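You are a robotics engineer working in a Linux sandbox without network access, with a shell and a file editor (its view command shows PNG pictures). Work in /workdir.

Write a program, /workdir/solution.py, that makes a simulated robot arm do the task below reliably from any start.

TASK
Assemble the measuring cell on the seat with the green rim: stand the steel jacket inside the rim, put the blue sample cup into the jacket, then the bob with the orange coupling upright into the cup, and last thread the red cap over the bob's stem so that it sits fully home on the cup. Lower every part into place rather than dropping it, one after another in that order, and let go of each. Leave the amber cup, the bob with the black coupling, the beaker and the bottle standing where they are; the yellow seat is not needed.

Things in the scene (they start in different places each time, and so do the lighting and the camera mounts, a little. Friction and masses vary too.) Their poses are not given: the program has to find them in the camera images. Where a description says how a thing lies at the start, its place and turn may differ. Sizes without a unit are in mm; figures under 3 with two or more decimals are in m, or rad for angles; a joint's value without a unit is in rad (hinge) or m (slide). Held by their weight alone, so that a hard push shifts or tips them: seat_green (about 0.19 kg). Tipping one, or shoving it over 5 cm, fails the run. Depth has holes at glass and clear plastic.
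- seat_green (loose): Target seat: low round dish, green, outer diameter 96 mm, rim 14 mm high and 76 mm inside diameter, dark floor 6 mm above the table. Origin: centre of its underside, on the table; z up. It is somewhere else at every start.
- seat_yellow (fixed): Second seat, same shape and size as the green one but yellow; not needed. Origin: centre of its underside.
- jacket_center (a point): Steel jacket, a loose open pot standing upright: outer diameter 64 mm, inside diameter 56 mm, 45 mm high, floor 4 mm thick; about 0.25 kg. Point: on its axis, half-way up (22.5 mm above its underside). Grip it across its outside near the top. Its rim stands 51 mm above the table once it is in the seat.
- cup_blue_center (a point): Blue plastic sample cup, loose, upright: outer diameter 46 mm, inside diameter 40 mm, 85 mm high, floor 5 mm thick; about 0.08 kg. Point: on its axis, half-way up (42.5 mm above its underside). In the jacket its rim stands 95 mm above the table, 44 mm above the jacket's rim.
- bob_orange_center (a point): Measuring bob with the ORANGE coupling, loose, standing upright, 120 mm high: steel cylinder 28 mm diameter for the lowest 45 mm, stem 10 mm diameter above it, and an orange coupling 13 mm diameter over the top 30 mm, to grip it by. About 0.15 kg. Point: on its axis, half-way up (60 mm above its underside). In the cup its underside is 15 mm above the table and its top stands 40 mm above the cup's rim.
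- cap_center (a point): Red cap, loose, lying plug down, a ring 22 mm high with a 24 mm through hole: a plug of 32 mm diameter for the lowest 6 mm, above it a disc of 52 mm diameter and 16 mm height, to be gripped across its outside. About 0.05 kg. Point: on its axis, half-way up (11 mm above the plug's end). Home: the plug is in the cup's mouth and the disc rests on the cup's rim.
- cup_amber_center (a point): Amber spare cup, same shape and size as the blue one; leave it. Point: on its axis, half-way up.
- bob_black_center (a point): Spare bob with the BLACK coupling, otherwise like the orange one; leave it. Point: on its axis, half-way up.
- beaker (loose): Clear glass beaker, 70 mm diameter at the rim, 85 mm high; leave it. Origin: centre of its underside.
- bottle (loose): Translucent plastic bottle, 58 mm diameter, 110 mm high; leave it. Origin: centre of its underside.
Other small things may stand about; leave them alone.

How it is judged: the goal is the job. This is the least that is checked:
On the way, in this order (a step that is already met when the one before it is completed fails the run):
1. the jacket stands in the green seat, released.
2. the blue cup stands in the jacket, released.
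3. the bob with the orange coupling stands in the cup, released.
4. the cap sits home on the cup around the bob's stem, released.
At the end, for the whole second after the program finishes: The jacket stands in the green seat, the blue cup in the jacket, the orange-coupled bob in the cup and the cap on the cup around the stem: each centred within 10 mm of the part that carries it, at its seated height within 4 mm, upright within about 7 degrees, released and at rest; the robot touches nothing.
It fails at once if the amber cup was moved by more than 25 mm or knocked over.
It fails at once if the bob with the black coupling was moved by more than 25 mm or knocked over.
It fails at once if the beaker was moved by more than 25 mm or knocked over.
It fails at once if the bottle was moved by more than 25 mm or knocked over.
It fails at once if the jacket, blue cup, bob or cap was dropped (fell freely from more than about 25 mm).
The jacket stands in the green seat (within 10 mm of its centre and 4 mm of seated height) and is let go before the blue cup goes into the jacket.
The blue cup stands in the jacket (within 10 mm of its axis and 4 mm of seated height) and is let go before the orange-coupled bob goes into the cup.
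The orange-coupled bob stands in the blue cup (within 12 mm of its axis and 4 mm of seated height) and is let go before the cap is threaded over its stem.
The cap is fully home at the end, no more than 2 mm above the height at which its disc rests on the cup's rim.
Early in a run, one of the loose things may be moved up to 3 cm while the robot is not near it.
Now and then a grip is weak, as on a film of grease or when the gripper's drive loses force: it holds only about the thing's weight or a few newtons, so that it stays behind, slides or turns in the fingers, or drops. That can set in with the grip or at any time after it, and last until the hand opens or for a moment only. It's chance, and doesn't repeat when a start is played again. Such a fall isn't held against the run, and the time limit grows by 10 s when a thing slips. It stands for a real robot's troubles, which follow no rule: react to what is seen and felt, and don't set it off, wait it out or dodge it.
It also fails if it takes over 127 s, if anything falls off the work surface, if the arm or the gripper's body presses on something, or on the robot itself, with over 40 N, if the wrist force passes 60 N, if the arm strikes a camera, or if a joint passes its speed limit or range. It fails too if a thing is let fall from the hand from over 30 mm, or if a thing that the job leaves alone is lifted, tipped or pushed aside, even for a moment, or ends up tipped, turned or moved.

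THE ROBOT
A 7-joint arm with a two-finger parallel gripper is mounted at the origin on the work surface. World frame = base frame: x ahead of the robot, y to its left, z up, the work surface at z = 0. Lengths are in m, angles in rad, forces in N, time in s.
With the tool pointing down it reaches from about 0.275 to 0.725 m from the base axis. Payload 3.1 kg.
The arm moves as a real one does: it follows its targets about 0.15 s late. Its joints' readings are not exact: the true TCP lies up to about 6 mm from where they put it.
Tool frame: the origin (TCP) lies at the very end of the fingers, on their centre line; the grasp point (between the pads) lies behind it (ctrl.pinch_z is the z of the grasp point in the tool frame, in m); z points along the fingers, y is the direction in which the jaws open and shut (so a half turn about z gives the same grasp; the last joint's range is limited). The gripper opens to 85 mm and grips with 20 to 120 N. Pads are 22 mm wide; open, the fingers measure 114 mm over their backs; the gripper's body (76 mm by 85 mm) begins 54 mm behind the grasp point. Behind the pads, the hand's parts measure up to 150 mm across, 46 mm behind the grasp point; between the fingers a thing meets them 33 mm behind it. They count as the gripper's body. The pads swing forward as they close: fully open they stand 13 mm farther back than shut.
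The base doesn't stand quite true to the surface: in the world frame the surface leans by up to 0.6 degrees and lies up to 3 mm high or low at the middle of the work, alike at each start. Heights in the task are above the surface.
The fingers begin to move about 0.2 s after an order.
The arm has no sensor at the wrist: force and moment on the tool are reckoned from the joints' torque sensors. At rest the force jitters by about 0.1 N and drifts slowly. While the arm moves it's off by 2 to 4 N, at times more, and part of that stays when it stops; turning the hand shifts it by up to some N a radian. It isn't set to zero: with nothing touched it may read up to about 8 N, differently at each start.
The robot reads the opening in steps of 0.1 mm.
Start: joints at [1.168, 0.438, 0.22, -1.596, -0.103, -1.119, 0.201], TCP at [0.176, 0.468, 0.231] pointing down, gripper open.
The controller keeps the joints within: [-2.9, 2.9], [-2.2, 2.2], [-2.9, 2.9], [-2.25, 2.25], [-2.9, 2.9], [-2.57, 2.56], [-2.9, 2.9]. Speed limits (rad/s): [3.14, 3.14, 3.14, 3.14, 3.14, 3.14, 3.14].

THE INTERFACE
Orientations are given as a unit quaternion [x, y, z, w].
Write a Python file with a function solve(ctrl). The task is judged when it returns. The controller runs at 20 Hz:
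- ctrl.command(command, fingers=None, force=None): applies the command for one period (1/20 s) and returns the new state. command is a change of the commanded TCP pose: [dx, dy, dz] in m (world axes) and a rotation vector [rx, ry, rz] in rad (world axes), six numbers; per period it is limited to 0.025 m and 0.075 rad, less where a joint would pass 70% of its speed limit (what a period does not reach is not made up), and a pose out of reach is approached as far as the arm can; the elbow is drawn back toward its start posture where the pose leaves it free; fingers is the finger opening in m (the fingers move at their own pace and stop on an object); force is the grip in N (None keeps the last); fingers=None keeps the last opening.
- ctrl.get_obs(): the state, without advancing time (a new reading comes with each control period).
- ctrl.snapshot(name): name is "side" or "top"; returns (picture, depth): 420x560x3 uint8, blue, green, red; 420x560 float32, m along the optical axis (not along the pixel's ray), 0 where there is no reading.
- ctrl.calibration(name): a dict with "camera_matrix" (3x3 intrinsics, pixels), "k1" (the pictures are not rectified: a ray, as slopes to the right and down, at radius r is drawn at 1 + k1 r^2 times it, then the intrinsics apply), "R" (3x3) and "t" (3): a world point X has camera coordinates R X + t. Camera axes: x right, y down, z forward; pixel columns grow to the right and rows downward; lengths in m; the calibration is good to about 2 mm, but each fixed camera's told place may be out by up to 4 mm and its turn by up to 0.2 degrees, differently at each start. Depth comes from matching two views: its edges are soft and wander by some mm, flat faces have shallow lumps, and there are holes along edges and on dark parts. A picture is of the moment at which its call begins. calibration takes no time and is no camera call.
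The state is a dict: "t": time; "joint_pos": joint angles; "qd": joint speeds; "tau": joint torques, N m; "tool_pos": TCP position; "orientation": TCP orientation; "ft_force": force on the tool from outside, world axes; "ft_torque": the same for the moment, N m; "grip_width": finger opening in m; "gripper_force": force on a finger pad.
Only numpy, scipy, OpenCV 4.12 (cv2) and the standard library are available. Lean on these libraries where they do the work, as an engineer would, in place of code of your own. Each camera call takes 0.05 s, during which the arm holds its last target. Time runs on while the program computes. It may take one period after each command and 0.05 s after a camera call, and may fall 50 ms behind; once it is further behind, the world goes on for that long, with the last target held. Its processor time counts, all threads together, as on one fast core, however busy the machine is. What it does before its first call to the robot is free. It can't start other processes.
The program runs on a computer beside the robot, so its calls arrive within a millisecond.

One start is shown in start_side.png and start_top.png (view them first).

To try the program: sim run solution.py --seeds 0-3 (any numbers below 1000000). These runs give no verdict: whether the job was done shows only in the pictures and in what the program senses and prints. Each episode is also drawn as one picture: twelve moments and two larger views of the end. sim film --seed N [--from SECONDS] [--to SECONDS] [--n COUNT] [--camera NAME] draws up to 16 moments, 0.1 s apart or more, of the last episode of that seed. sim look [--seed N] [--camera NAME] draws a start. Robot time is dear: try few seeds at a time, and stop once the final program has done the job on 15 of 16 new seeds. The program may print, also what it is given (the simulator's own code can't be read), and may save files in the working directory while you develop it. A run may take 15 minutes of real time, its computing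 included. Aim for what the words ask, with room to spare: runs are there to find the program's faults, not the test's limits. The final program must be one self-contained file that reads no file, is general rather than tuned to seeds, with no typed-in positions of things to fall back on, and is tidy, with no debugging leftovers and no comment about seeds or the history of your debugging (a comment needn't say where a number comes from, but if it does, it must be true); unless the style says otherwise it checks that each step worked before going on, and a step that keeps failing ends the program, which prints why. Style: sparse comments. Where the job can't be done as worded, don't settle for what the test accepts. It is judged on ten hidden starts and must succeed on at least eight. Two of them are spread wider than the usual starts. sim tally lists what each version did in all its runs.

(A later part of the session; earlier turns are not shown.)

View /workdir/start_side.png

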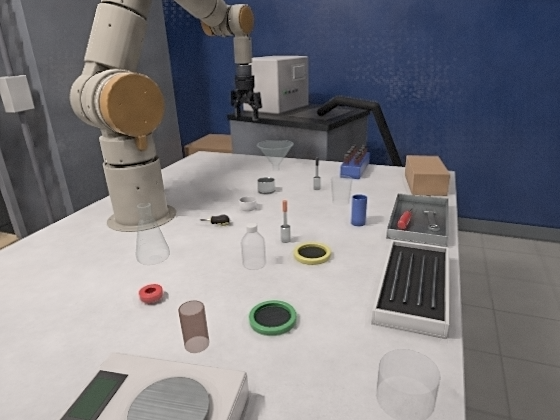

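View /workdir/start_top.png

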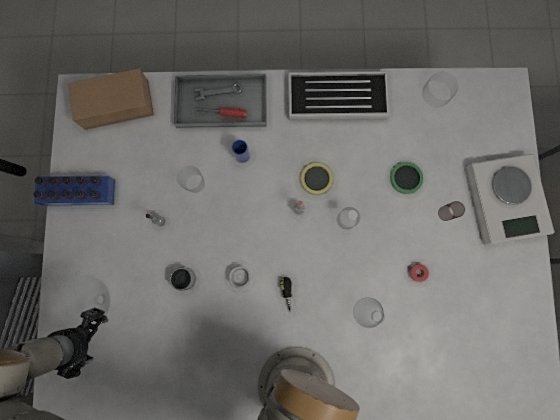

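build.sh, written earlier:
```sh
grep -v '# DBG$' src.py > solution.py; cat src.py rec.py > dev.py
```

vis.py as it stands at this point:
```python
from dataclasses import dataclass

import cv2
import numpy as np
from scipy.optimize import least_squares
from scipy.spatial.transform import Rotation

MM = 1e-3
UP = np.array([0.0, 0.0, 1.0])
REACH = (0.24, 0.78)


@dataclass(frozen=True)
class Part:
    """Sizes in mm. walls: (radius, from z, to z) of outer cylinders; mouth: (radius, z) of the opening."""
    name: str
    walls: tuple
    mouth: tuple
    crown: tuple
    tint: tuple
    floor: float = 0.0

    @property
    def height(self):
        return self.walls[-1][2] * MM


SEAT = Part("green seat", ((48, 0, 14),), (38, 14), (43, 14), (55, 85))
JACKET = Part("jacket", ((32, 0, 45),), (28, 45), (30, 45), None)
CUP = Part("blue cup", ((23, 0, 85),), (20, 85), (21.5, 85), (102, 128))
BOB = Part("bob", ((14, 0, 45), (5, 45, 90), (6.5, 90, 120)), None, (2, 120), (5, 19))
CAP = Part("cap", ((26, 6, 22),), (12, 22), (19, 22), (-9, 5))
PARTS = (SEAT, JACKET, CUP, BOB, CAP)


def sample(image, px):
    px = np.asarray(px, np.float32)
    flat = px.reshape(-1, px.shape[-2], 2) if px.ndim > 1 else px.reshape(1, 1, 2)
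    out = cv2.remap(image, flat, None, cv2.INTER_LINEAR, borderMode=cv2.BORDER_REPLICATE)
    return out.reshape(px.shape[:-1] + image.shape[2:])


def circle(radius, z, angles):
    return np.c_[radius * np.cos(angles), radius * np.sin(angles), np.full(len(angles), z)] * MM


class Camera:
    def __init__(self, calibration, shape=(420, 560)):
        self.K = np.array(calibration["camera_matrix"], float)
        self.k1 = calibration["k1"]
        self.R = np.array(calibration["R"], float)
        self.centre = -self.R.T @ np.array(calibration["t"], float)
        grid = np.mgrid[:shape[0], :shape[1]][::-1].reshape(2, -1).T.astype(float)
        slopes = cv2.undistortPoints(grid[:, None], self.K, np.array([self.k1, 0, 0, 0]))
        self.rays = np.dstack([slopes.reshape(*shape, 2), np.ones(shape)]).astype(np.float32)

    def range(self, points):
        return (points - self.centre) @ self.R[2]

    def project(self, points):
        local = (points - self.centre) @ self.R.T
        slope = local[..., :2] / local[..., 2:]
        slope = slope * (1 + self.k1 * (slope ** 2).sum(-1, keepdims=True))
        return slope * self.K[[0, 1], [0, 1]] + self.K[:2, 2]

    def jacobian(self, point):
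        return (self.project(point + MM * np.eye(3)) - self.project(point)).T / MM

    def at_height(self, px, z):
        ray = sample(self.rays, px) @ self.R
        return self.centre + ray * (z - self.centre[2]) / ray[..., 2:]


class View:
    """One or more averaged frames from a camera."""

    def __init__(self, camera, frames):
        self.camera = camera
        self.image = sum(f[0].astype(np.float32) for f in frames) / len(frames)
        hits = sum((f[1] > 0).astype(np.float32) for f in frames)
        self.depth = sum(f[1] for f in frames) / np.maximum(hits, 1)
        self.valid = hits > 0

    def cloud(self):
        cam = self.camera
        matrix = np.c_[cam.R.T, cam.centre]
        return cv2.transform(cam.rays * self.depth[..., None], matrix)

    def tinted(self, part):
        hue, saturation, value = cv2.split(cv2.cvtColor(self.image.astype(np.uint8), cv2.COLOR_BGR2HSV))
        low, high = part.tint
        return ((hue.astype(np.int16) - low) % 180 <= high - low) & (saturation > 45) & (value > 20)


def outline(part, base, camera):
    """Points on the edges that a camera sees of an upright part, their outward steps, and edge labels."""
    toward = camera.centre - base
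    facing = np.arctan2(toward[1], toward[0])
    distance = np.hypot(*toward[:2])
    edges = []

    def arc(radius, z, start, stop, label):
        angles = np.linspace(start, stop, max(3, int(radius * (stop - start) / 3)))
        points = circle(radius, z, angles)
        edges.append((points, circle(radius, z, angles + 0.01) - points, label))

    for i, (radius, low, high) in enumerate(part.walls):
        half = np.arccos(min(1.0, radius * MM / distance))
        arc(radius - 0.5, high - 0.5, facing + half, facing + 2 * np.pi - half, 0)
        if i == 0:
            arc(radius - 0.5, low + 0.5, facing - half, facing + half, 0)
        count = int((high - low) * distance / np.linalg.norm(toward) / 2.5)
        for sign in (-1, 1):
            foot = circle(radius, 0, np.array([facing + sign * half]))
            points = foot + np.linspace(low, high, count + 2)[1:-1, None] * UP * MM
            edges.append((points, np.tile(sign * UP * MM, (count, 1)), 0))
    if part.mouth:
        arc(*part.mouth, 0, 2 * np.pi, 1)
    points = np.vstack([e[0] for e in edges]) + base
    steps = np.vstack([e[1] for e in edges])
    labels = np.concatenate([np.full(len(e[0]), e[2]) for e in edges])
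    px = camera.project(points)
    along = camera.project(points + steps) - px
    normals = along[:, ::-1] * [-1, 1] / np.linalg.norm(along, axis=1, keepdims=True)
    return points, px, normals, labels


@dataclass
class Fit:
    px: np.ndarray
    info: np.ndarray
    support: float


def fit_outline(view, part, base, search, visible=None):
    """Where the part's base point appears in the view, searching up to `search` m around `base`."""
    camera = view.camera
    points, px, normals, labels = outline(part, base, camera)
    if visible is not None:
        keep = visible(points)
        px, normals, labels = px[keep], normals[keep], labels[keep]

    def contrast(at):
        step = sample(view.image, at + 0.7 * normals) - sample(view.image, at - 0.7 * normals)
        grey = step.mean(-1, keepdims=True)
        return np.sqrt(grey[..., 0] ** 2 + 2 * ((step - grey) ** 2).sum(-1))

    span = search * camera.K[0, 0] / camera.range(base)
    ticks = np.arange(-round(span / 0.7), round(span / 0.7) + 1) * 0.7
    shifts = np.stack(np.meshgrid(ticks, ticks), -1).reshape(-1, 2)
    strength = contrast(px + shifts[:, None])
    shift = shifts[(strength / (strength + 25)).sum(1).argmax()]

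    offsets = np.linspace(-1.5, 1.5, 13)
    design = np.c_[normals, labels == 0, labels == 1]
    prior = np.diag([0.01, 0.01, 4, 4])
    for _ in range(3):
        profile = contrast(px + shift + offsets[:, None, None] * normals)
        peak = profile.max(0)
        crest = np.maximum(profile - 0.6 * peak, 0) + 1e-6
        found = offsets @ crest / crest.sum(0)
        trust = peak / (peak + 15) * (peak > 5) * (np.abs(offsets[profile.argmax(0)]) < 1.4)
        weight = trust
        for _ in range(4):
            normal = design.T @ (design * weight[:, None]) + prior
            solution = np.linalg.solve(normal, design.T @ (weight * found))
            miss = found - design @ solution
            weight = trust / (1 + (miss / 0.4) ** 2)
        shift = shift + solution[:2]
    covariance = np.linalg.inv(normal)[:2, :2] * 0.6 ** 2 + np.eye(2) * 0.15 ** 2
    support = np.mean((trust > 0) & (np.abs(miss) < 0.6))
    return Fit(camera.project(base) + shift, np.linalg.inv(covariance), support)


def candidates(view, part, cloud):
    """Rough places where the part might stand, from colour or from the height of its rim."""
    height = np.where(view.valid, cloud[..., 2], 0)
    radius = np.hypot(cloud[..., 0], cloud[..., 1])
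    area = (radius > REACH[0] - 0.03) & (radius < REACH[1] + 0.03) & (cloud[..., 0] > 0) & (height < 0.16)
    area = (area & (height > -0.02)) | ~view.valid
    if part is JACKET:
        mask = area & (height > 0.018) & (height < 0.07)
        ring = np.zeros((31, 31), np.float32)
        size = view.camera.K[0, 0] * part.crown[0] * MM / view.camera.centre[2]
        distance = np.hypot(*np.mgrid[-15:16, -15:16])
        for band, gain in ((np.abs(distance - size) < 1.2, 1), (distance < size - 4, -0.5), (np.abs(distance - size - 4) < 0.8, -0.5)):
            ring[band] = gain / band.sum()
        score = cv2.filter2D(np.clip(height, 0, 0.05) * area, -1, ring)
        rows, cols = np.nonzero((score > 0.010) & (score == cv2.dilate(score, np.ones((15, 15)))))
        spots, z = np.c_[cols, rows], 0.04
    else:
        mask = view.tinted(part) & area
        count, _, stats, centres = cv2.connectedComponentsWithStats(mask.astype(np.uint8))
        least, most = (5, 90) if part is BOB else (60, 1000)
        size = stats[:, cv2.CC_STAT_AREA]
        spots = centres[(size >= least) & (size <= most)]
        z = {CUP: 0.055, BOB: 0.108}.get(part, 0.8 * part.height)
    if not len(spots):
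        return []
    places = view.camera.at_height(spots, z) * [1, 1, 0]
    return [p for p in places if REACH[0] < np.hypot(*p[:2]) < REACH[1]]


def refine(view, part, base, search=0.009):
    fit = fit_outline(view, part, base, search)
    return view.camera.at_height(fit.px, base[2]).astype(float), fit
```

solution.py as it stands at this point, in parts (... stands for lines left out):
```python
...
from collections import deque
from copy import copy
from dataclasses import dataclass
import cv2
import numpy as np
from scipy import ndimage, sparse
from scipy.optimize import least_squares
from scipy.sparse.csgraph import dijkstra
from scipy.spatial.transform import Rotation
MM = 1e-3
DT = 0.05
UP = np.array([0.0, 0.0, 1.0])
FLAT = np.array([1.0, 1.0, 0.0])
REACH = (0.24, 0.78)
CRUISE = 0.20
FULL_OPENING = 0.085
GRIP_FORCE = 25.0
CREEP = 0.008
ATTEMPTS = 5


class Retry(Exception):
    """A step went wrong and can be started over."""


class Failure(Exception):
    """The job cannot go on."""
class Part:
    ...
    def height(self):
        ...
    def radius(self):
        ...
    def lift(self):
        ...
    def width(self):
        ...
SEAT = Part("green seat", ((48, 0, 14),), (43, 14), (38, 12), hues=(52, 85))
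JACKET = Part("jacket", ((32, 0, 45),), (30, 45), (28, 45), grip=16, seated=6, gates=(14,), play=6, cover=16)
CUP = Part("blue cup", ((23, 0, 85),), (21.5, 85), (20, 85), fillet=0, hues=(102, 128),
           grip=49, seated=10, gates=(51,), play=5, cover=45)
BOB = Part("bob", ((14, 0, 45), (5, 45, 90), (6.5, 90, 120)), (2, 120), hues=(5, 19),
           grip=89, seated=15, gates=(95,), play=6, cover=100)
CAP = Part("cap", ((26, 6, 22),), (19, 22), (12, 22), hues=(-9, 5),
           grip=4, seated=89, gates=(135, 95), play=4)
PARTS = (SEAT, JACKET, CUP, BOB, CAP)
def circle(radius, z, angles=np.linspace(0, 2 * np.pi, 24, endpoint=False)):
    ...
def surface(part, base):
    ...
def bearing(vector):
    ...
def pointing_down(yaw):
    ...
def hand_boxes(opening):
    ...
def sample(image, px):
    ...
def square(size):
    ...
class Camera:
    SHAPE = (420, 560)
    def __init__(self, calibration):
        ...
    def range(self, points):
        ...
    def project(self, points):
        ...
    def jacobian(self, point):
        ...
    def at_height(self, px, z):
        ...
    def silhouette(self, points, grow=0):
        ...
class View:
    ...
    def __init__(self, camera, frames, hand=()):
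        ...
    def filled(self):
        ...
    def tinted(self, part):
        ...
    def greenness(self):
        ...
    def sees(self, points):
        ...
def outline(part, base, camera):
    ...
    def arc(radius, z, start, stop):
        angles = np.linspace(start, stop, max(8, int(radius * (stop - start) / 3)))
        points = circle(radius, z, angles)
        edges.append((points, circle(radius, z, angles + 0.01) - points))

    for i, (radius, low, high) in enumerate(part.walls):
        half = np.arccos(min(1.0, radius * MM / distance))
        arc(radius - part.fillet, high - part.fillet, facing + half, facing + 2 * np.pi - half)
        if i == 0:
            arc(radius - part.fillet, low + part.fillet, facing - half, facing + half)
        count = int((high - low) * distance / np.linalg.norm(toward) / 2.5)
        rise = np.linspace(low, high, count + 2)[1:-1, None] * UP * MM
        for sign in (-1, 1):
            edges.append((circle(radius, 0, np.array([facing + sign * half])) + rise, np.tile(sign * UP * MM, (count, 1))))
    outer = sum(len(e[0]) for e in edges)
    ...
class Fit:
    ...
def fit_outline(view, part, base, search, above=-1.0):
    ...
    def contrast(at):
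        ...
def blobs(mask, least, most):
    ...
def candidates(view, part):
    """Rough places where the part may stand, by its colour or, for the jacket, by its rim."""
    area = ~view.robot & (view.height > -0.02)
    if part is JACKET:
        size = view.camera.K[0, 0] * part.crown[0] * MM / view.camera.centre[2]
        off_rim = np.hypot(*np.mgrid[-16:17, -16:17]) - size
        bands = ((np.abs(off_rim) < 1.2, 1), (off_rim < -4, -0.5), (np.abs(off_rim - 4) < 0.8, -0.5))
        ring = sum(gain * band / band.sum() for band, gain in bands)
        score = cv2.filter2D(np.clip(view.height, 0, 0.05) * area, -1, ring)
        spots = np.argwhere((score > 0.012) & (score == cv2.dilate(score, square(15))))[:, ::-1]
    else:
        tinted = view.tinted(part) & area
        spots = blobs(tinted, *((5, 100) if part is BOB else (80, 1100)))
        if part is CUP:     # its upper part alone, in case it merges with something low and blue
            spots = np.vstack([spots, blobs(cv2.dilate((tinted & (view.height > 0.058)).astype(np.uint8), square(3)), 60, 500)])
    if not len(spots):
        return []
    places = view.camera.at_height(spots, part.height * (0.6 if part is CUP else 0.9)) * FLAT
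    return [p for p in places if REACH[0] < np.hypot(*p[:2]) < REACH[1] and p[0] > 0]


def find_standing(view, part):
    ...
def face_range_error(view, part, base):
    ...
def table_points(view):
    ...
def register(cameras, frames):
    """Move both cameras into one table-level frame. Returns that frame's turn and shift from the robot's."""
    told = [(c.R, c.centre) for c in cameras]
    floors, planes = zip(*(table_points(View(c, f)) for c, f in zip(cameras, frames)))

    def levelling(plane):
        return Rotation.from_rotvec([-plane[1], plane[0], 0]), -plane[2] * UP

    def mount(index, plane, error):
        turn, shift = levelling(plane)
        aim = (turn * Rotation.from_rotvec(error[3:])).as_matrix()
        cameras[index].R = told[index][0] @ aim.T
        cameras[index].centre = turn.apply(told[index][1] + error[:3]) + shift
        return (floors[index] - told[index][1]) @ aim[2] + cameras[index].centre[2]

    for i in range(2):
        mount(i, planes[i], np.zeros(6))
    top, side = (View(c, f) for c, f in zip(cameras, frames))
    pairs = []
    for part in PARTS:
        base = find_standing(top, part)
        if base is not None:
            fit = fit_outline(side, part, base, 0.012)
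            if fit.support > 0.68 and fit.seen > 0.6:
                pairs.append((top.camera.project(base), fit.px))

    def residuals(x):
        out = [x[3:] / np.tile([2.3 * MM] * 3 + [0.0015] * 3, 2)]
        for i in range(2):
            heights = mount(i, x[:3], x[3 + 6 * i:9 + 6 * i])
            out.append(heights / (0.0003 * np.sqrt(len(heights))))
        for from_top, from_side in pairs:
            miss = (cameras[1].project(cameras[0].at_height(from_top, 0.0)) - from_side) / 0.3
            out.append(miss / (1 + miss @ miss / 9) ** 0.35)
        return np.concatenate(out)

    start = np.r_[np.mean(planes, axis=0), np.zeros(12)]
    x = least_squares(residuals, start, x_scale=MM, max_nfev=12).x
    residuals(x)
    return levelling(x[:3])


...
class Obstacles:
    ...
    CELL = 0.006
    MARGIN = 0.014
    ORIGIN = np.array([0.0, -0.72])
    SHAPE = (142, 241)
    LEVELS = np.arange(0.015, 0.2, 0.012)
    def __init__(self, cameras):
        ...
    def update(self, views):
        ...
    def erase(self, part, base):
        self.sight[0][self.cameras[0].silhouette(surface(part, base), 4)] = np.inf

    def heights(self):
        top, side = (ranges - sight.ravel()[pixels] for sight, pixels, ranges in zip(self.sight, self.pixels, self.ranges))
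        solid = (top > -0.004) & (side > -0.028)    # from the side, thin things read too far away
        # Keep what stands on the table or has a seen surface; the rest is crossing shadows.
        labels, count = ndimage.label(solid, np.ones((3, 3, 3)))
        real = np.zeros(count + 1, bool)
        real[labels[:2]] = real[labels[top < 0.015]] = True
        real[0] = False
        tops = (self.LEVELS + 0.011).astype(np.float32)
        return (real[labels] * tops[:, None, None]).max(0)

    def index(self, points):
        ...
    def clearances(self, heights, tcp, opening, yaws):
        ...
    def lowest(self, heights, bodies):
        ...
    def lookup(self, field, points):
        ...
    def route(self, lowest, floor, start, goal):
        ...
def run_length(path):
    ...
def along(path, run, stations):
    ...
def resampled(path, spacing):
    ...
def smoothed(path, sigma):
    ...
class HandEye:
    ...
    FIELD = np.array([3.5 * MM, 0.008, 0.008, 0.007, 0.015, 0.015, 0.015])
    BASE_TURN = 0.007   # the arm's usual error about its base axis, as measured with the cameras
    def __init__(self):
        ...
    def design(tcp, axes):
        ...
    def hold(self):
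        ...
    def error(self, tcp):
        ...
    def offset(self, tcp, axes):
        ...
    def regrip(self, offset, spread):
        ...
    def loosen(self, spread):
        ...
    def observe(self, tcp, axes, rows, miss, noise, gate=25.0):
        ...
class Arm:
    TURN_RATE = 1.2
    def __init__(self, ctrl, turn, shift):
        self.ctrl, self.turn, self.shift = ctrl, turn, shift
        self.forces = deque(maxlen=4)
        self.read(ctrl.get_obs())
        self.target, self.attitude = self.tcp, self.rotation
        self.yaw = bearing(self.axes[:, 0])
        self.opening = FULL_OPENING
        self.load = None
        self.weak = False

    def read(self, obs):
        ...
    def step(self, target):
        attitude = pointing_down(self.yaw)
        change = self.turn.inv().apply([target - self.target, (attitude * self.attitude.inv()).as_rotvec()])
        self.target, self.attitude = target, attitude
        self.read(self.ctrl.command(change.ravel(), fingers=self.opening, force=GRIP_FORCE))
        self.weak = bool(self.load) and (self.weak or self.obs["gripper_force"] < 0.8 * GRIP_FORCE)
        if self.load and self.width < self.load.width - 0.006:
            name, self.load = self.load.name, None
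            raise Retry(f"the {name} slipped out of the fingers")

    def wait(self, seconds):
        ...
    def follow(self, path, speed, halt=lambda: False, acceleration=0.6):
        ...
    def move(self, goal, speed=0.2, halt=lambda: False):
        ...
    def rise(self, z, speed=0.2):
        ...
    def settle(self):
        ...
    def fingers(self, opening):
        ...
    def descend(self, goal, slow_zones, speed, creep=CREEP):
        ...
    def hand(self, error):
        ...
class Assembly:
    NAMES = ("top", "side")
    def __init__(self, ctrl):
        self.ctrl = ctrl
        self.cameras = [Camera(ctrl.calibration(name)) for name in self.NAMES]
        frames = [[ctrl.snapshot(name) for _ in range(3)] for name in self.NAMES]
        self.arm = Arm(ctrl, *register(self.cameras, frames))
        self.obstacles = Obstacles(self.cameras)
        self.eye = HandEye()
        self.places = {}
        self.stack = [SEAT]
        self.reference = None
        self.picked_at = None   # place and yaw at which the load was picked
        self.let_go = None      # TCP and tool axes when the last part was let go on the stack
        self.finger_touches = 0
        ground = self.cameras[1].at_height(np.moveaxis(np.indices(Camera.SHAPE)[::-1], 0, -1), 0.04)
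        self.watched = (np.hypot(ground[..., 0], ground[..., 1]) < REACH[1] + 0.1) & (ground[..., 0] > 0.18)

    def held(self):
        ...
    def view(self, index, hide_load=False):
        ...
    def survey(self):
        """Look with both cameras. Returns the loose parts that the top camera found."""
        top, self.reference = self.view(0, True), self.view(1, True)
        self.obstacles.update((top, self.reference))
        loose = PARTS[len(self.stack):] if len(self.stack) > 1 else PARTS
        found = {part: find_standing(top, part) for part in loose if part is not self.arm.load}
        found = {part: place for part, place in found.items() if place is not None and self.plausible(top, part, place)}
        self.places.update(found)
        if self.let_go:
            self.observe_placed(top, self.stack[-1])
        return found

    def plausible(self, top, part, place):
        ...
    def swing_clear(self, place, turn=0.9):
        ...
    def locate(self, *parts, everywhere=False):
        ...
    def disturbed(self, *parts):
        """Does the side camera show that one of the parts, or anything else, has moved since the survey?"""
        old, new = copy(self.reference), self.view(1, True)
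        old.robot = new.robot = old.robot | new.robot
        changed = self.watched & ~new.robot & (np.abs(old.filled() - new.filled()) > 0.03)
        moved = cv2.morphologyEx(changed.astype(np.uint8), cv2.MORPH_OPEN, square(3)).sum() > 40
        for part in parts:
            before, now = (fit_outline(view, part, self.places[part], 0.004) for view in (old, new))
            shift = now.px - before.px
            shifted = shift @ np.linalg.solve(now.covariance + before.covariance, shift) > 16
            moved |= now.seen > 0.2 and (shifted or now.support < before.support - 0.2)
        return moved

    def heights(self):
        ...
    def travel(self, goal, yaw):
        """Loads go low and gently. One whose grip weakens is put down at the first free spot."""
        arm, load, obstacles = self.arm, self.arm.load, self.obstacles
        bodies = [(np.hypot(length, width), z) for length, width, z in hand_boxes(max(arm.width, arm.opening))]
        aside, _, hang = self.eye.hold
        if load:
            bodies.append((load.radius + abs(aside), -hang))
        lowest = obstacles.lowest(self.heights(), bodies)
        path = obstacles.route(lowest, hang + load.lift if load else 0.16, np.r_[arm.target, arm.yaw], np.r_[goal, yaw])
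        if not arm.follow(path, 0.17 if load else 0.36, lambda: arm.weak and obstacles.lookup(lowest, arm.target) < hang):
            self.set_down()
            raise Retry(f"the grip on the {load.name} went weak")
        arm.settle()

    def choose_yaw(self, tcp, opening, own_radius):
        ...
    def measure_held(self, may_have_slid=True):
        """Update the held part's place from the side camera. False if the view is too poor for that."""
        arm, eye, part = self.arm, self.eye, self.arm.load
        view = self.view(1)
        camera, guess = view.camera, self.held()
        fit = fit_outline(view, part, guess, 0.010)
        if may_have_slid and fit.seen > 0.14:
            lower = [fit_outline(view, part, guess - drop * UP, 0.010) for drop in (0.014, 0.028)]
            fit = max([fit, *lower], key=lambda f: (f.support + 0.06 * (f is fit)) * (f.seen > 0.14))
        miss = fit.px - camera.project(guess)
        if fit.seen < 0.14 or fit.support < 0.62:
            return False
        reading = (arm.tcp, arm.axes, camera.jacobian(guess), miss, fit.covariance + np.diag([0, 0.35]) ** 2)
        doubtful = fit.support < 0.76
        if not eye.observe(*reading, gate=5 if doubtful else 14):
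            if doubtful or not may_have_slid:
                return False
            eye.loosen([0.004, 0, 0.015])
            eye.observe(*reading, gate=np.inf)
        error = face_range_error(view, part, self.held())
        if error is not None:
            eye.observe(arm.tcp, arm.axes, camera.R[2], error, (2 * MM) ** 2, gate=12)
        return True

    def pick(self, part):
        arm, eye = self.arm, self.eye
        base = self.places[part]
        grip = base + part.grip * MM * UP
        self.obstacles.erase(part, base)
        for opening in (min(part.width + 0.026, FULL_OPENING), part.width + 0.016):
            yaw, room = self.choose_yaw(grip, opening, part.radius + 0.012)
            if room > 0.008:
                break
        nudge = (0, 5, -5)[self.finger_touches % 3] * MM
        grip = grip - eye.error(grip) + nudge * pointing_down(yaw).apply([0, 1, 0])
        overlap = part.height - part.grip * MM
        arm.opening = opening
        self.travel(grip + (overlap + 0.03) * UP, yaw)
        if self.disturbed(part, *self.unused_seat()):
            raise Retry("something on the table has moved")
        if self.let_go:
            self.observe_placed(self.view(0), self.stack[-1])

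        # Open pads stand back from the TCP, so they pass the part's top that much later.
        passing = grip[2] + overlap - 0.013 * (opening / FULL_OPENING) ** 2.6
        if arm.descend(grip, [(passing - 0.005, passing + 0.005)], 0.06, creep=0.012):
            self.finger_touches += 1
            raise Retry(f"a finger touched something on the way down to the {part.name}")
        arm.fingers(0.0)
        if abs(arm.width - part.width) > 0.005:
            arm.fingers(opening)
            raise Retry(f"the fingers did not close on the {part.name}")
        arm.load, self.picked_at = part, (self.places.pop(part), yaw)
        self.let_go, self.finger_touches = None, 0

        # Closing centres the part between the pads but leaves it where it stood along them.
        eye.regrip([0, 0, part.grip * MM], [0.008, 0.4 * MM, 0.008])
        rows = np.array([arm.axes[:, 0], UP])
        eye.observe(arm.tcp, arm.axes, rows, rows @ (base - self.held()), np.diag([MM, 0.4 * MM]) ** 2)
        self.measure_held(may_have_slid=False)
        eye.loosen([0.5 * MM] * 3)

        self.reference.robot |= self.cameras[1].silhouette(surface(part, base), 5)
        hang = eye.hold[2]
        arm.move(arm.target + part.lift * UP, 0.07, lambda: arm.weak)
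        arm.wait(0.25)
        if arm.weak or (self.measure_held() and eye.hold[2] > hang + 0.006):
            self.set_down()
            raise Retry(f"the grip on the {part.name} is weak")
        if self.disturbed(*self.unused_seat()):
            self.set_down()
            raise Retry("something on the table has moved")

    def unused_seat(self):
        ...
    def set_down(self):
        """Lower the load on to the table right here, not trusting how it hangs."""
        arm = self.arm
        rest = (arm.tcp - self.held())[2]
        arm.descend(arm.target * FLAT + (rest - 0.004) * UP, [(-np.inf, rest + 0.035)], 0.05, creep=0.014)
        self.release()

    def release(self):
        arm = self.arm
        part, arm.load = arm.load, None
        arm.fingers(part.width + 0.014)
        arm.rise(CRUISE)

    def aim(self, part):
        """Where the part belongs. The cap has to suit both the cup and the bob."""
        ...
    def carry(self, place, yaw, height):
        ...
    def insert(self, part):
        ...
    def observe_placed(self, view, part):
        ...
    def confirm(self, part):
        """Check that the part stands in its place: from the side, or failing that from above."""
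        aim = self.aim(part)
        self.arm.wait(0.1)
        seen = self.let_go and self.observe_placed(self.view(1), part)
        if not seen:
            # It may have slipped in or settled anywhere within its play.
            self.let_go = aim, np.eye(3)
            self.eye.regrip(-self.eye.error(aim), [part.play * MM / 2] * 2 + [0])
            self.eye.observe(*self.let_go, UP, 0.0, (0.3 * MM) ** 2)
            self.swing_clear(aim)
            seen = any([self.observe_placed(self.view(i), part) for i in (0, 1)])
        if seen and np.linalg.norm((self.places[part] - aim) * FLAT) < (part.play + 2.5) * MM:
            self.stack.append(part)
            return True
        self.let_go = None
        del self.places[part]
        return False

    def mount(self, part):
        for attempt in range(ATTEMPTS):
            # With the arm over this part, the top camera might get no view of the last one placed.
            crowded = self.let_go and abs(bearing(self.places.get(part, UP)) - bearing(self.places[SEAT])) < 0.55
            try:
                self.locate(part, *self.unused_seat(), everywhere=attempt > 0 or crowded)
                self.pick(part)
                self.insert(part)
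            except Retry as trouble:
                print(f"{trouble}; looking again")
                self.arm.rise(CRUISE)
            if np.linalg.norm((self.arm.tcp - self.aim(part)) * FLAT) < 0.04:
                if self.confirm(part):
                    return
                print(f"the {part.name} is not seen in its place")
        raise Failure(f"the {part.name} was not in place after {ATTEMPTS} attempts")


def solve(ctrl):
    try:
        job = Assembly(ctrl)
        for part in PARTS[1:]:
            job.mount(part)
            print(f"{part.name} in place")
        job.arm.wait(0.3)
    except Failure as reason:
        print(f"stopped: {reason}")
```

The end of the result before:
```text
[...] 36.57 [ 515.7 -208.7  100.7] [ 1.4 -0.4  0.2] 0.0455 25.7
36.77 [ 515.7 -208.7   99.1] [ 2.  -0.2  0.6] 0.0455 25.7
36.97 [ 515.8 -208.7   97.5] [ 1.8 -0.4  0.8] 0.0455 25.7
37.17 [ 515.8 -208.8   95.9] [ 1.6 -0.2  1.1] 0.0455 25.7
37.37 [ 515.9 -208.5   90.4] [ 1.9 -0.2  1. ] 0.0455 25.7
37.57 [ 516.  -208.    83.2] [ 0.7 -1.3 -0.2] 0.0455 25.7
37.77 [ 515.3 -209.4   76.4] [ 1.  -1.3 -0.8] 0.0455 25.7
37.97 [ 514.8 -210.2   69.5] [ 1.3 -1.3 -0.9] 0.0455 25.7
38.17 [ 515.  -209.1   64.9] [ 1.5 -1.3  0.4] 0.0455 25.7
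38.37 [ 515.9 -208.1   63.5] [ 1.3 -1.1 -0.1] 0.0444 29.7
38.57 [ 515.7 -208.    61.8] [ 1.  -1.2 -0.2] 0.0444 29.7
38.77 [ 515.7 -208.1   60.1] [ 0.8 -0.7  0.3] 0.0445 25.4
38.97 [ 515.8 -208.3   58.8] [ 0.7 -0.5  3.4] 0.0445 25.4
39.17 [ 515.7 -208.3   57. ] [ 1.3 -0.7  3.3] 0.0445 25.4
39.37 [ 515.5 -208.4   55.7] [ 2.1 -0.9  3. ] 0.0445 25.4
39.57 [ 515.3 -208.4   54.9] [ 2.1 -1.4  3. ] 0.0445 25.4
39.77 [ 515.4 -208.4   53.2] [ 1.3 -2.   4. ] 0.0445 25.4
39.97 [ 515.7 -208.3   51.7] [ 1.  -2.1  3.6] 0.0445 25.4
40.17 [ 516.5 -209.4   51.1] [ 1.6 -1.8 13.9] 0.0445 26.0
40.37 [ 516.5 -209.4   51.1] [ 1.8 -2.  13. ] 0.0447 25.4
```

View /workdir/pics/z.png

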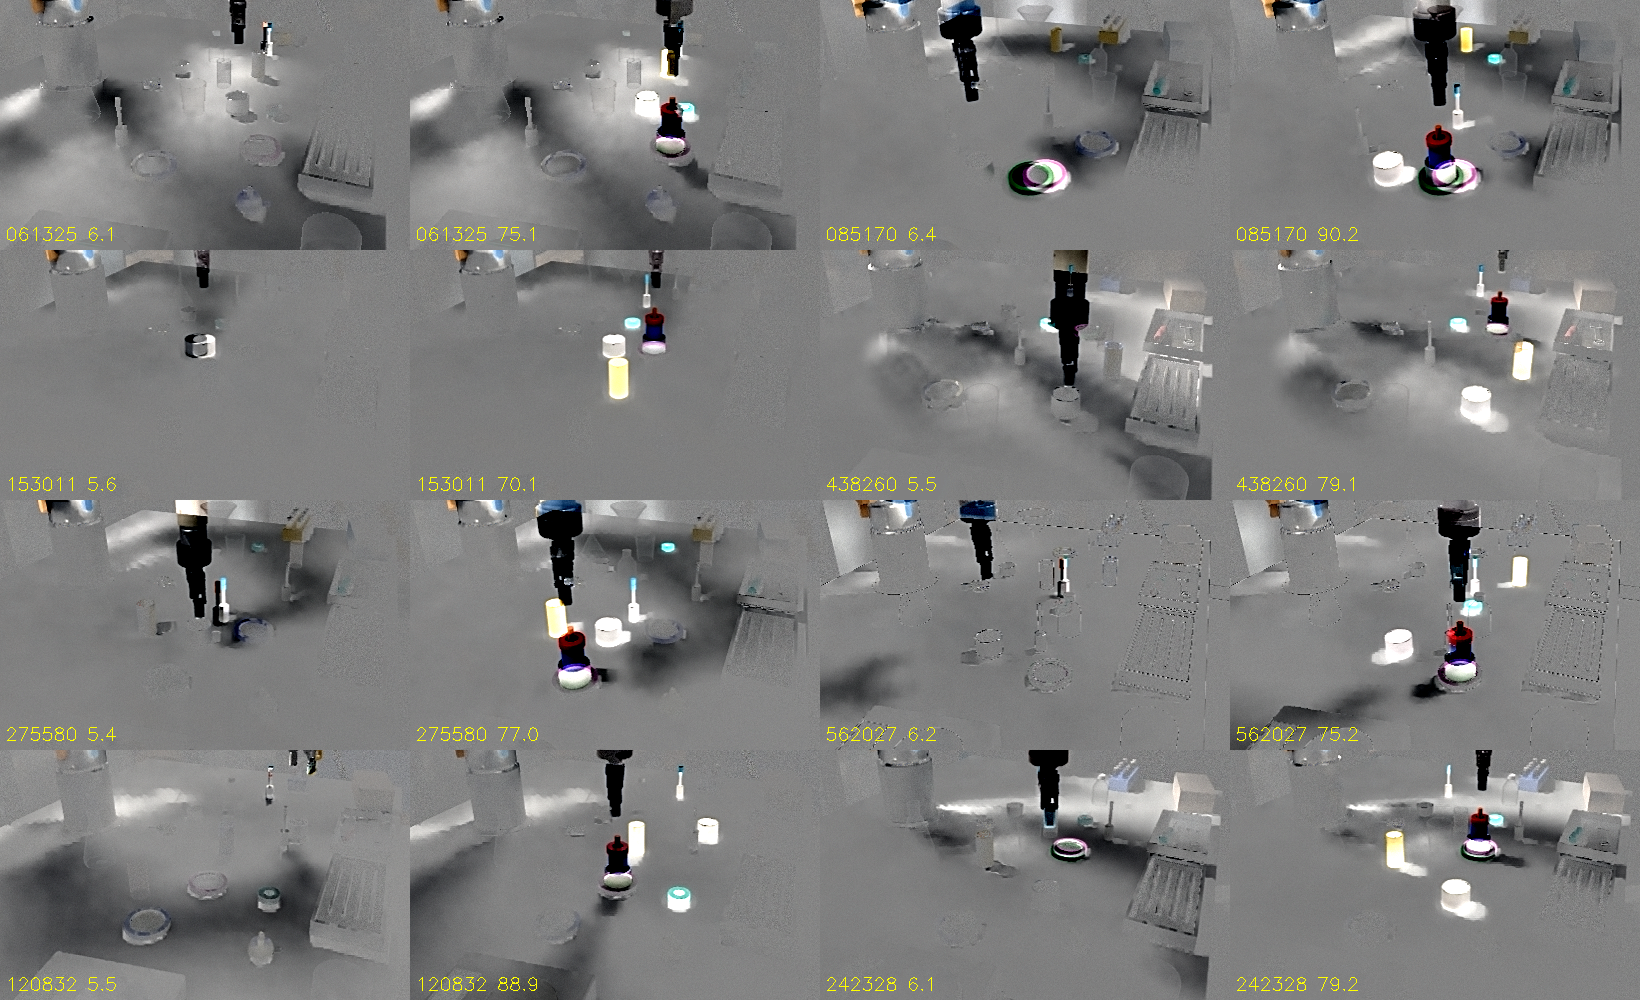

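```bash
cd /workdir; python3 - <<'E'
import pickle,glob,numpy as np
n=0
for f in sorted(glob.glob('data/r_*')):
    cal,log,snaps=pickle.load(open(f,'rb'))
    g=np.array([l[3]['gripper_force'] for l in log]);w=np.array([l[3]['grip_width'] for l in log])*1e3;t=np.array([l[3]['t'] for l in log]);c=np.array([l[1]==0 for l in log])&(g>0)
    z=np.array([l[3]['tool_pos'][2] for l in log])*1e3
    e=np.flatnonzero(np.diff(np.r_[0,c,0]))
    for a,b in zip(e[::2],e[1::2]):
        if b-a<6:continue
        n+=1;a+=1;d=abs(w[a:b]-w[a]);ev=(d>.25)|(g[a:b]<20)
        if ev.any():
            k=a+ev.argmax();print(f[7:13],'w %.1f'%w[a],'onset +%.2f of %.1f'%(t[k]-t[a],t[b-1]-t[a]),'z %d'%z[k],'dw %.1f'%d.max(),'force %.0f..%.0f'%(g[a:b].min(),g[a:b].max()))
print(n)
E
```

```text
085170 w 63.0 onset +1.30 of 5.2 z 48 dw 1.4 force 28..36
085170 w 51.5 onset +3.20 of 6.8 z 48 dw 1.4 force 12..29
120832 w 45.5 onset +5.95 of 8.0 z 64 dw 1.1 force 25..30
120832 w 12.1 onset +0.20 of 1.0 z 92 dw 0.5 force 9..27
146099 w 65.8 onset +0.00 of 7.6 z 18 dw 3.4 force 0..31
146099 w 12.2 onset +1.10 of 1.6 z 103 dw 0.4 force 10..30
146099 w 12.2 onset +0.25 of 1.5 z 90 dw 0.5 force 4..26
257470 w 62.7 onset +0.15 of 0.7 z 22 dw 1.1 force 5..29
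275580 w 65.8 onset +0.00 of 6.9 z 18 dw 1.8 force 0..29
359300 w 65.8 onset +0.00 of 9.3 z 17 dw 1.6 force 0..30
376154 w 65.8 onset +0.00 of 20.7 z 16 dw 3.3 force 0..30
376154 w 12.2 onset +0.20 of 1.5 z 88 dw 0.3 force 10..26
376154 w 12.2 onset +0.90 of 3.2 z 122 dw 0.3 force 14..30
376251 w 72.7 onset +0.00 of 18.9 z 19 dw 10.8 force 0..32
400431 w 62.2 onset +3.25 of 5.4 z 56 dw 0.4 force 29..35
438260 w 65.8 onset +0.00 of 18.1 z 19 dw 1.8 force 0..30
509420 w 46.2 onset +7.05 of 7.3 z 62 dw 1.6 force 24..28
536637 w 12.1 onset +0.20 of 1.2 z 91 dw 0.7 force 4..27
536637 w 51.0 onset +3.95 of 7.8 z 140 dw 1.1 force 12..31
100
```

```bash
cd /workdir; python3 - <<'E'
s=open('src.py').read()
def rep(a,b):
    global s
    assert s.count(a)==1,a
    s=s.replace(a,b)
def block(a,b,new):
    global s
    i=s.index(a);j=s.index(b,i)
    s=s[:i]+new+s[j:]
block("        self.weak = bool(self.load)","    def wait(",'''        if not self.load:
            return
        if self.width < self.gripped - 0.006:
            raise Retry(f"the {self.unload().name} slipped out of the fingers")
        self.weak |= self.obs["gripper_force"] < 0.8 * GRIP_FORCE or abs(self.width - self.gripped) > 0.75 * MM

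    def take(self, part):
        self.load, self.gripped = part, self.width

    def unload(self):
        part, self.load, self.weak = self.load, None, False
        return part

''')
rep("        self.load = None\n        self.weak = False\n","        self.load = self.gripped = None\n        self.weak = False       # the pads have lost force, or the load has shifted between them\n")
rep("        arm.load, self.picked_at = part, (self.places.pop(part), yaw)\n","        arm.take(part)\n        self.picked_at = self.places.pop(part), yaw\n")
block("        rest = (arm.tcp","    def aim(",'''        rest = (arm.tcp - self.held())[2]
        deepest = rest - min(0.004, (arm.load.grip - 3) * MM)
        over = arm.target * FLAT
        if not arm.descend(over + (rest + 0.006) * UP, [(-np.inf, rest + 0.035)], 0.05, creep=0.013):
            arm.descend(over + deepest * UP, [], CREEP)
        self.release()

    def release(self):
        self.arm.fingers(self.arm.unload().width + 0.014)
        self.arm.rise(CRUISE)

''')
rep("over + (rest + 0.006) * UP","over + min(rest + 0.006, arm.target[2]) * UP")
rep("""            crowded = self.let_go and abs(bearing(self.places.get(part, UP)) - bearing(self.places[SEAT])) < 0.55
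""","""            known = self.let_go and part in self.places
            crowded = known and abs(bearing(self.places[part]) - bearing(self.places[SEAT])) < 0.55
""")
rep("""            job.mount(part)
            print(f"{part.name} in place")
""","""            job.mount(part)
            off = np.linalg.norm((job.places[part] - job.places[job.stack[-2]]) * FLAT)
            print(f"{job.arm.obs['t']:.0f} s: {part.name} in place, {off / MM:.1f} mm off the {job.stack[-2].name}'s axis")
""")
rep("""            edges.append((circle(radius, 0, np.array([facing + sign * half])) + rise, np.tile(sign * UP * MM, (count, 1))))
""","""            foot = circle(radius, 0, np.array([facing + sign * half]))
            edges.append((foot + rise, np.tile(sign * UP * MM, (count, 1))))
""")
rep("""            spots = np.vstack([spots, blobs(cv2.dilate((tinted & (view.height > 0.058)).astype(np.uint8), square(3)), 60, 500)])
""","""            upper = cv2.dilate((tinted & (view.height > 0.058)).astype(np.uint8), square(3))
            spots = np.vstack([spots, blobs(upper, 60, 500)])
""")
rep("""        top, side = (ranges - sight.ravel()[pixels] for sight, pixels, ranges in zip(self.sight, self.pixels, self.ranges))
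""","""        top, side = (self.ranges[i] - self.sight[i].ravel()[self.pixels[i]] for i in (TOP, SIDE))
""")
rep("""        if not arm.follow(path, 0.17 if load else 0.36, lambda: arm.weak and obstacles.lookup(lowest, arm.target) < hang):
""","""        speed = 0.17 if load else 0.36
        if not arm.follow(path, speed, lambda: arm.weak and obstacles.lookup(lowest, arm.target) < hang):
""")
rep("""        found = {part: place for part, place in found.items() if place is not None and self.plausible(top, part, place)}
""","""        found = {part: at for part, at in found.items() if at is not None and self.plausible(top, part, at)}
""")
rep("ATTEMPTS = 5\n","ATTEMPTS = 5\nTOP, SIDE = 0, 1\n")
import re
s=s.replace("self.view(0, True)","self.view(TOP, hide_load=True)").replace("self.view(1, True)","self.view(SIDE, hide_load=True)").replace("self.view(0)","self.view(TOP)").replace("self.view(1)","self.view(SIDE)")
s=s.replace("cameras[0]","cameras[TOP]").replace("cameras[1]","cameras[SIDE]").replace("self.sight[0]","self.sight[TOP]").replace("for i in (0, 1)","for i in (TOP, SIDE)").replace("for i in range(2):","for i in (TOP, SIDE):")
open('src.py','w').write(s)
E
sh build.sh; awk 'length>120{print FILENAME": "FNR}' solution.py; sed -n '1,/^class Assembly/p' solution.py | sed -n '1,100p;400,700p'
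```

```text
solution.py: 644
solution.py: 979
"""Assemble the measuring cell: jacket into the green seat, blue cup, orange bob, red cap.

All poses are in a frame levelled to the table. A part's place is the centre of its underside.
"""
from collections import deque
from copy import copy
from dataclasses import dataclass

import cv2
import numpy as np
from scipy import ndimage, sparse
from scipy.optimize import least_squares
from scipy.sparse.csgraph import dijkstra
from scipy.spatial.transform import Rotation

MM = 1e-3
DT = 0.05
UP = np.array([0.0, 0.0, 1.0])
FLAT = np.array([1.0, 1.0, 0.0])
REACH = (0.24, 0.78)
CRUISE = 0.20
FULL_OPENING = 0.085
GRIP_FORCE = 25.0
CREEP = 0.008
ATTEMPTS = 5
TOP, SIDE = 0, 1


class Retry(Exception):
    """A step went wrong and can be started over."""


class Failure(Exception):
    """The job cannot go on."""


@dataclass(frozen=True)
class Part:
    """Sizes in mm, heights from the part's underside."""
    name: str
    walls: tuple            # outer cylinders: radius, from z, to z
    crown: tuple            # a circle on the top face: radius, z
    mouth: tuple = None     # edge of the opening: radius, z
    fillet: float = 0.5
    hues: tuple = None
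    grip: float = 0         # height of the TCP when gripping
    seated: float = 0       # height of the underside above the table once assembled
    gates: tuple = ()       # heights of the underside at which it could land on something
    play: float = 0         # radial clearance once assembled
    cover: float = 0        # height above the table up to which it is hidden once assembled

    @property
    def height(self):
        return self.walls[-1][2] * MM

    @property
    def radius(self):
        return self.walls[0][0] * MM

    @property
    def lift(self):
        """Carrying height: low, but such that a part sliding out is not dragged along by the fingers."""
        return max(self.height - self.grip * MM + 0.002, 0.028)

    @property
    def width(self):
        return 2 * self.walls[-1][0] * MM


SEAT = Part("green seat", ((48, 0, 14),), (43, 14), (38, 12), hues=(52, 85))
JACKET = Part("jacket", ((32, 0, 45),), (30, 45), (28, 45), grip=16, seated=6, gates=(14,), play=6, cover=16)
CUP = Part("blue cup", ((23, 0, 85),), (21.5, 85), (20, 85), fillet=0, hues=(102, 128),
           grip=49, seated=10, gates=(51,), play=5, cover=45)
BOB = Part("bob", ((14, 0, 45), (5, 45, 90), (6.5, 90, 120)), (2, 120), hues=(5, 19),
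           grip=89, seated=15, gates=(95,), play=6, cover=100)
CAP = Part("cap", ((26, 6, 22),), (19, 22), (12, 22), hues=(-9, 5),
           grip=4, seated=89, gates=(135, 95), play=4)
PARTS = (SEAT, JACKET, CUP, BOB, CAP)


def circle(radius, z, angles=np.linspace(0, 2 * np.pi, 24, endpoint=False)):
    return np.c_[radius * np.cos(angles), radius * np.sin(angles), np.full(len(angles), z)] * MM


def surface(part, base):
    return base + np.vstack([circle(r, z) for r, low, high in part.walls for z in (low, high)])


def bearing(vector):
    return np.arctan2(vector[1], vector[0])


def pointing_down(yaw):
    return Rotation.from_euler("xz", [np.pi, yaw])


def hand_boxes(opening):
    """Half length along the jaws, half width, and height of the underside above the TCP."""
    return ((opening / 2 + 0.016, 0.013, 0.0), (opening / 2 + 0.032, 0.020, 0.034),
            (0.075, 0.020, 0.052), (0.043, 0.040, 0.070))
        self.cameras = cameras
        self.xy = self.ORIGIN + np.moveaxis(np.indices(self.SHAPE), 0, -1) * self.CELL
        voxels = np.stack([np.dstack([self.xy, np.full(self.SHAPE, z)]) for z in self.LEVELS])
        self.ranges = [c.range(voxels).astype(np.float32) for c in cameras]
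        self.pixels = []
        for camera in cameras:
            px = np.clip(camera.project(voxels).round(), 0, np.array(Camera.SHAPE[::-1]) - 1).astype(np.int32)
            self.pixels.append(px[..., 1] * Camera.SHAPE[1] + px[..., 0])
        self.sight = [np.zeros(Camera.SHAPE, np.float32) for _ in cameras]

    def update(self, views):
        for sight, view in zip(self.sight, views):
            depth = cv2.erode(view.filled(), square(3))
            sight[~view.robot] = depth[~view.robot]

    def erase(self, part, base):
        self.sight[TOP][self.cameras[TOP].silhouette(surface(part, base), 4)] = np.inf

    def heights(self):
        top, side = (self.ranges[i] - self.sight[i].ravel()[self.pixels[i]] for i in (TOP, SIDE))
        solid = (top > -0.004) & (side > -0.028)    # from the side, thin things read too far away
        # Keep what stands on the table or has a seen surface; the rest is crossing shadows.
        labels, count = ndimage.label(solid, np.ones((3, 3, 3)))
        real = np.zeros(count + 1, bool)
        real[labels[:2]] = real[labels[top < 0.015]] = True
        real[0] = False
        tops = (self.LEVELS + 0.011).astype(np.float32)
        return (real[labels] * tops[:, None, None]).max(0)

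    def index(self, points):
        return np.clip((points[..., :2] - self.ORIGIN) / self.CELL, 0, np.array(self.SHAPE) - 1)

    def clearances(self, heights, tcp, opening, yaws):
        """Sideways room of the hand at `tcp` for each yaw."""
        offsets = self.xy - tcp[:2]
        near = np.linalg.norm(offsets, axis=-1) < 0.12
        room = np.full(len(yaws), 0.05)
        for length, width, z in hand_boxes(opening):
            points = offsets[near & (heights > tcp[2] + z)]
            across = np.abs(points @ [np.cos(yaws), np.sin(yaws)]) - width
            along = np.abs(points @ [-np.sin(yaws), np.cos(yaws)]) - length
            gap = np.hypot(np.maximum(across, 0), np.maximum(along, 0)) + np.minimum(np.maximum(across, along), 0)
            room = np.minimum(room, gap.min(0, initial=0.05))
        return room

    def lowest(self, heights, bodies):
        """The lowest safe TCP height over each cell. bodies: (radius, underside above the TCP)."""
        lowest = np.zeros(self.SHAPE, np.float32)
        for radius, z in bodies:
            size = 2 * int(np.ceil((radius + self.MARGIN) / self.CELL)) + 1
            near = cv2.dilate(heights, cv2.getStructuringElement(cv2.MORPH_ELLIPSE, (size, size)))
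            lowest = np.maximum(lowest, (near + self.MARGIN - z) * (near > 0))
        return lowest

    def lookup(self, field, points):
        return field[tuple(self.index(points).round().astype(int).T)]

    def route(self, lowest, floor, start, goal):
        """A path of (x, y, z, yaw) that keeps near `floor` by going round things where it can."""
        lowest = np.maximum(lowest, floor)
        distance = np.linalg.norm(self.xy, axis=-1)
        cost = 1 + 35 * cv2.GaussianBlur(cv2.dilate(lowest, square(3)) - floor, (0, 0), 1.5)
        cost = (cost + 300 * np.maximum(np.abs(distance - 0.51) - 0.19, 0))[::2, ::2]

        nodes = np.arange(cost.size).reshape(cost.shape)
        links = []
        for di, dj in ((0, 1), (1, 0), (1, 1), (1, -1), (1, 2), (2, 1), (1, -2), (2, -1)):
            a = nodes[:-2, 2:-2].ravel()
            b = a + di * cost.shape[1] + dj
            links.append((np.hypot(di, dj) * (cost.flat[a] + cost.flat[b]), a, b))
        weights, a, b = map(np.concatenate, zip(*links))
        first, node = (nodes[tuple((self.index(p) // 2).astype(int))] for p in (start, goal))
        graph = sparse.csr_matrix((weights, (a, b)), (cost.size,) * 2)
        previous = dijkstra(graph, False, first, return_predecessors=True)[1]
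        corners = []
        while node >= 0:
            corners.append(self.xy[::2, ::2].reshape(-1, 2)[node])
            node = previous[node]

        path = smoothed(resampled(np.array([start[:2], *corners[-2:0:-1], goal[:2]]), 0.004), 4)
        needed = self.lookup(lowest, path)
        needed[[0, -1]] = np.maximum(needed[[0, -1]], [start[2], goal[2]])
        needed = ndimage.maximum_filter1d(needed, 3)
        steps = np.arange(len(path))
        z = (needed - 0.006 * np.abs(steps - steps[:, None])).max(1)
        aloft = np.c_[path, z, np.linspace(start[3], goal[3], len(path))]
        return smoothed(resampled(np.vstack([start, aloft, goal]), 0.003), 2)


def run_length(path):
    return np.r_[0, np.cumsum(np.linalg.norm(np.diff(path, axis=0), axis=1))]


def along(path, run, stations):
    return np.stack([np.interp(stations, run, column) for column in path.T], 1)


def resampled(path, spacing):
    run = run_length(path[:, :3])
    return along(path, run, np.linspace(0, run[-1], int(run[-1] / spacing) + 2))


def smoothed(path, sigma):
    pad = 4 * sigma
    longer = np.pad(path, ((pad, pad), (0, 0)), "reflect", reflect_type="odd")
    return ndimage.gaussian_filter1d(longer, sigma, axis=0)[pad:-pad]


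# ---------------------------------------------------------------- the arm

class HandEye:
    """Kalman filter for the arm's position error (a smooth field) and the held part's offset in the fingers."""
    FIELD = np.array([3.5 * MM, 0.008, 0.008, 0.007, 0.015, 0.015, 0.015])
    BASE_TURN = 0.007   # the arm's usual error about its base axis, as measured with the cameras

    def __init__(self):
        self.x = np.zeros(3 * len(self.FIELD) + 3)
        self.P = np.diag(np.r_[np.kron(self.FIELD, [1, 1, 0.6]), 0, 0, 0] ** 2)

    @staticmethod
    def design(tcp, axes):
        x, y, z = tcp - [0.5, 0, 0.05]
        return np.c_[np.kron([1, x, y, z, x * x, x * y, y * y], np.eye(3)), axes]

    @property
    def hold(self):
        return self.x[-3:]

    def error(self, tcp):
        return self.offset(tcp, np.zeros((3, 3)))

    def offset(self, tcp, axes):
        """From the TCP as read to the held part's place."""
        return self.design(tcp, axes) @ self.x + self.BASE_TURN * np.cross(UP, tcp)

    def regrip(self, offset, spread):
        self.x[-3:] = offset
        self.P[-3:] = self.P[:, -3:] = 0
        self.loosen(spread)

    def loosen(self, spread):
        self.P[-3:, -3:] += np.diag(np.square(spread))

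    def observe(self, tcp, axes, rows, miss, noise, gate=25.0):
        """`rows` times the part's place was measured `miss` off the estimate. False if that is implausible."""
        H = np.atleast_2d(rows) @ self.design(tcp, axes)
        miss = np.atleast_1d(miss)
        weight = np.linalg.inv(H @ self.P @ H.T + noise)
        if miss @ weight @ miss > gate:
            return False
        gain = self.P @ H.T @ weight
        self.x += gain @ miss
        self.P -= gain @ H @ self.P
        return True


class Arm:
    TURN_RATE = 1.2

    def __init__(self, ctrl, turn, shift):
        self.ctrl, self.turn, self.shift = ctrl, turn, shift
        self.forces = deque(maxlen=4)
        self.read(ctrl.get_obs())
        self.target, self.attitude = self.tcp, self.rotation
        self.yaw = bearing(self.axes[:, 0])
        self.opening = FULL_OPENING
        self.load = self.gripped = None
        self.weak = False       # the pads have lost force, or the load has shifted between them

    def read(self, obs):
        self.obs = obs
        self.tcp = self.turn.apply(obs["tool_pos"]) + self.shift
        self.rotation = self.turn * Rotation.from_quat(obs["orientation"])
        self.axes = self.rotation.as_matrix()
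        self.width = obs["grip_width"]
        self.forces.append(obs["ft_force"][2])

    def step(self, target):
        attitude = pointing_down(self.yaw)
        change = self.turn.inv().apply([target - self.target, (attitude * self.attitude.inv()).as_rotvec()])
        self.target, self.attitude = target, attitude
        self.read(self.ctrl.command(change.ravel(), fingers=self.opening, force=GRIP_FORCE))
        if not self.load:
            return
        if self.width < self.gripped - 0.006:
            raise Retry(f"the {self.unload().name} slipped out of the fingers")
        self.weak |= self.obs["gripper_force"] < 0.8 * GRIP_FORCE or abs(self.width - self.gripped) > 0.75 * MM

    def take(self, part):
        self.load, self.gripped = part, self.width

    def unload(self):
        part, self.load, self.weak = self.load, None, False
        return part

    def wait(self, seconds):
        for _ in range(round(seconds / DT)):
            self.step(self.target)

    def follow(self, path, speed, halt=lambda: False, acceleration=0.6):
        """Run along (x, y, z, yaw) points with a trapezoidal speed. False if `halt` ended it early."""
        run = run_length(path * [1, 1, 1, speed / self.TURN_RATE])
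        ramp = max(min(speed / acceleration, np.sqrt(run[-1] / acceleration)), DT)
        pace = np.convolve(*(np.ones(int(np.ceil(t / DT))) for t in (ramp, max(run[-1] / speed, ramp))))
        for point in along(path, run, run[-1] * np.cumsum(pace) / pace.sum()):
            self.yaw = point[3]
            self.step(point[:3])
            if halt():
                return False
        return True

    def move(self, goal, speed=0.2, halt=lambda: False):
        self.follow(np.array([[*self.target, self.yaw], [*goal, self.yaw]]), speed, halt)

    def rise(self, z, speed=0.2):
        if z > self.target[2]:
            self.move(self.target * FLAT + z * UP, speed)

    def settle(self):
        """Come to rest; if the arm stands off its target, make up the difference."""
        self.wait(0.35)
        goal = self.target
        if np.linalg.norm(self.tcp - goal) > 0.003 or (self.rotation * self.attitude.inv()).magnitude() > 0.008:
            self.wait(0.15)
            self.target, self.attitude = self.tcp, self.rotation
            self.move(goal)
            self.wait(0.35)

    def fingers(self, opening):
        self.opening = opening
        self.wait(0.3)
        for _ in range(20):
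            before = self.width
            self.wait(DT)
            if abs(self.width - before) < 0.3 * MM:
                break

    def descend(self, goal, slow_zones, speed, creep=CREEP):
        """Go down to `goal`, creeping through the given height ranges. True if stopped by a touch."""
        level = np.mean(self.forces)
        pace, trim, rest = 0.0, np.zeros(3), 3
        while rest:
            z = self.target[2]
            ahead = [max(z - high, 0) for low, high in slow_zones if z > low] + [max(z - goal[2], 0)]
            pace = min(speed, pace + 0.3 * DT, np.sqrt(creep ** 2 + 0.3 * min(ahead)), max(creep, min(ahead) / (2 * DT)))
            trim = np.clip(trim + 0.1 * (goal - self.tcp) * FLAT, -1.5 * MM, 1.5 * MM)
            self.step((goal + trim) * FLAT + max(z - pace * DT, goal[2]) * UP)
            rest -= z <= goal[2]
            push = self.forces[-1] - level
            if push > (3.5 if pace <= creep else 6.0):
                self.step(self.target * FLAT + (self.tcp[2] + 0.2 * MM) * UP)
                self.wait(0.15)
                return True
            level += 0.1 * push
        return False

    def hand(self, error):
        """Corners of boxes that enclose the two fingers and the body."""
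        half = self.width / 2
        boxes = [(0.013, (s * half, s * (half + 0.014)), (0.001, -0.045)) for s in (-1, 1)]
        boxes += [(0.021, (s * min(half, 0.012), s * (half + 0.036)), (-0.050, -0.12)) for s in (-1, 1)]
        boxes += [(0.016, (s * half, s * (half + 0.032)), (-0.036, -0.06)) for s in (-1, 1)]
        boxes.append((0.045, (-0.045, 0.045), (-0.068, -0.25)))
        corners = [np.array([(x, y, z) for x in (-w, w) for y in ys for z in zs]) for w, ys, zs in boxes]
        return [self.tcp + error + c @ self.axes.T for c in corners]


# ---------------------------------------------------------------- the job

class Assembly:
```

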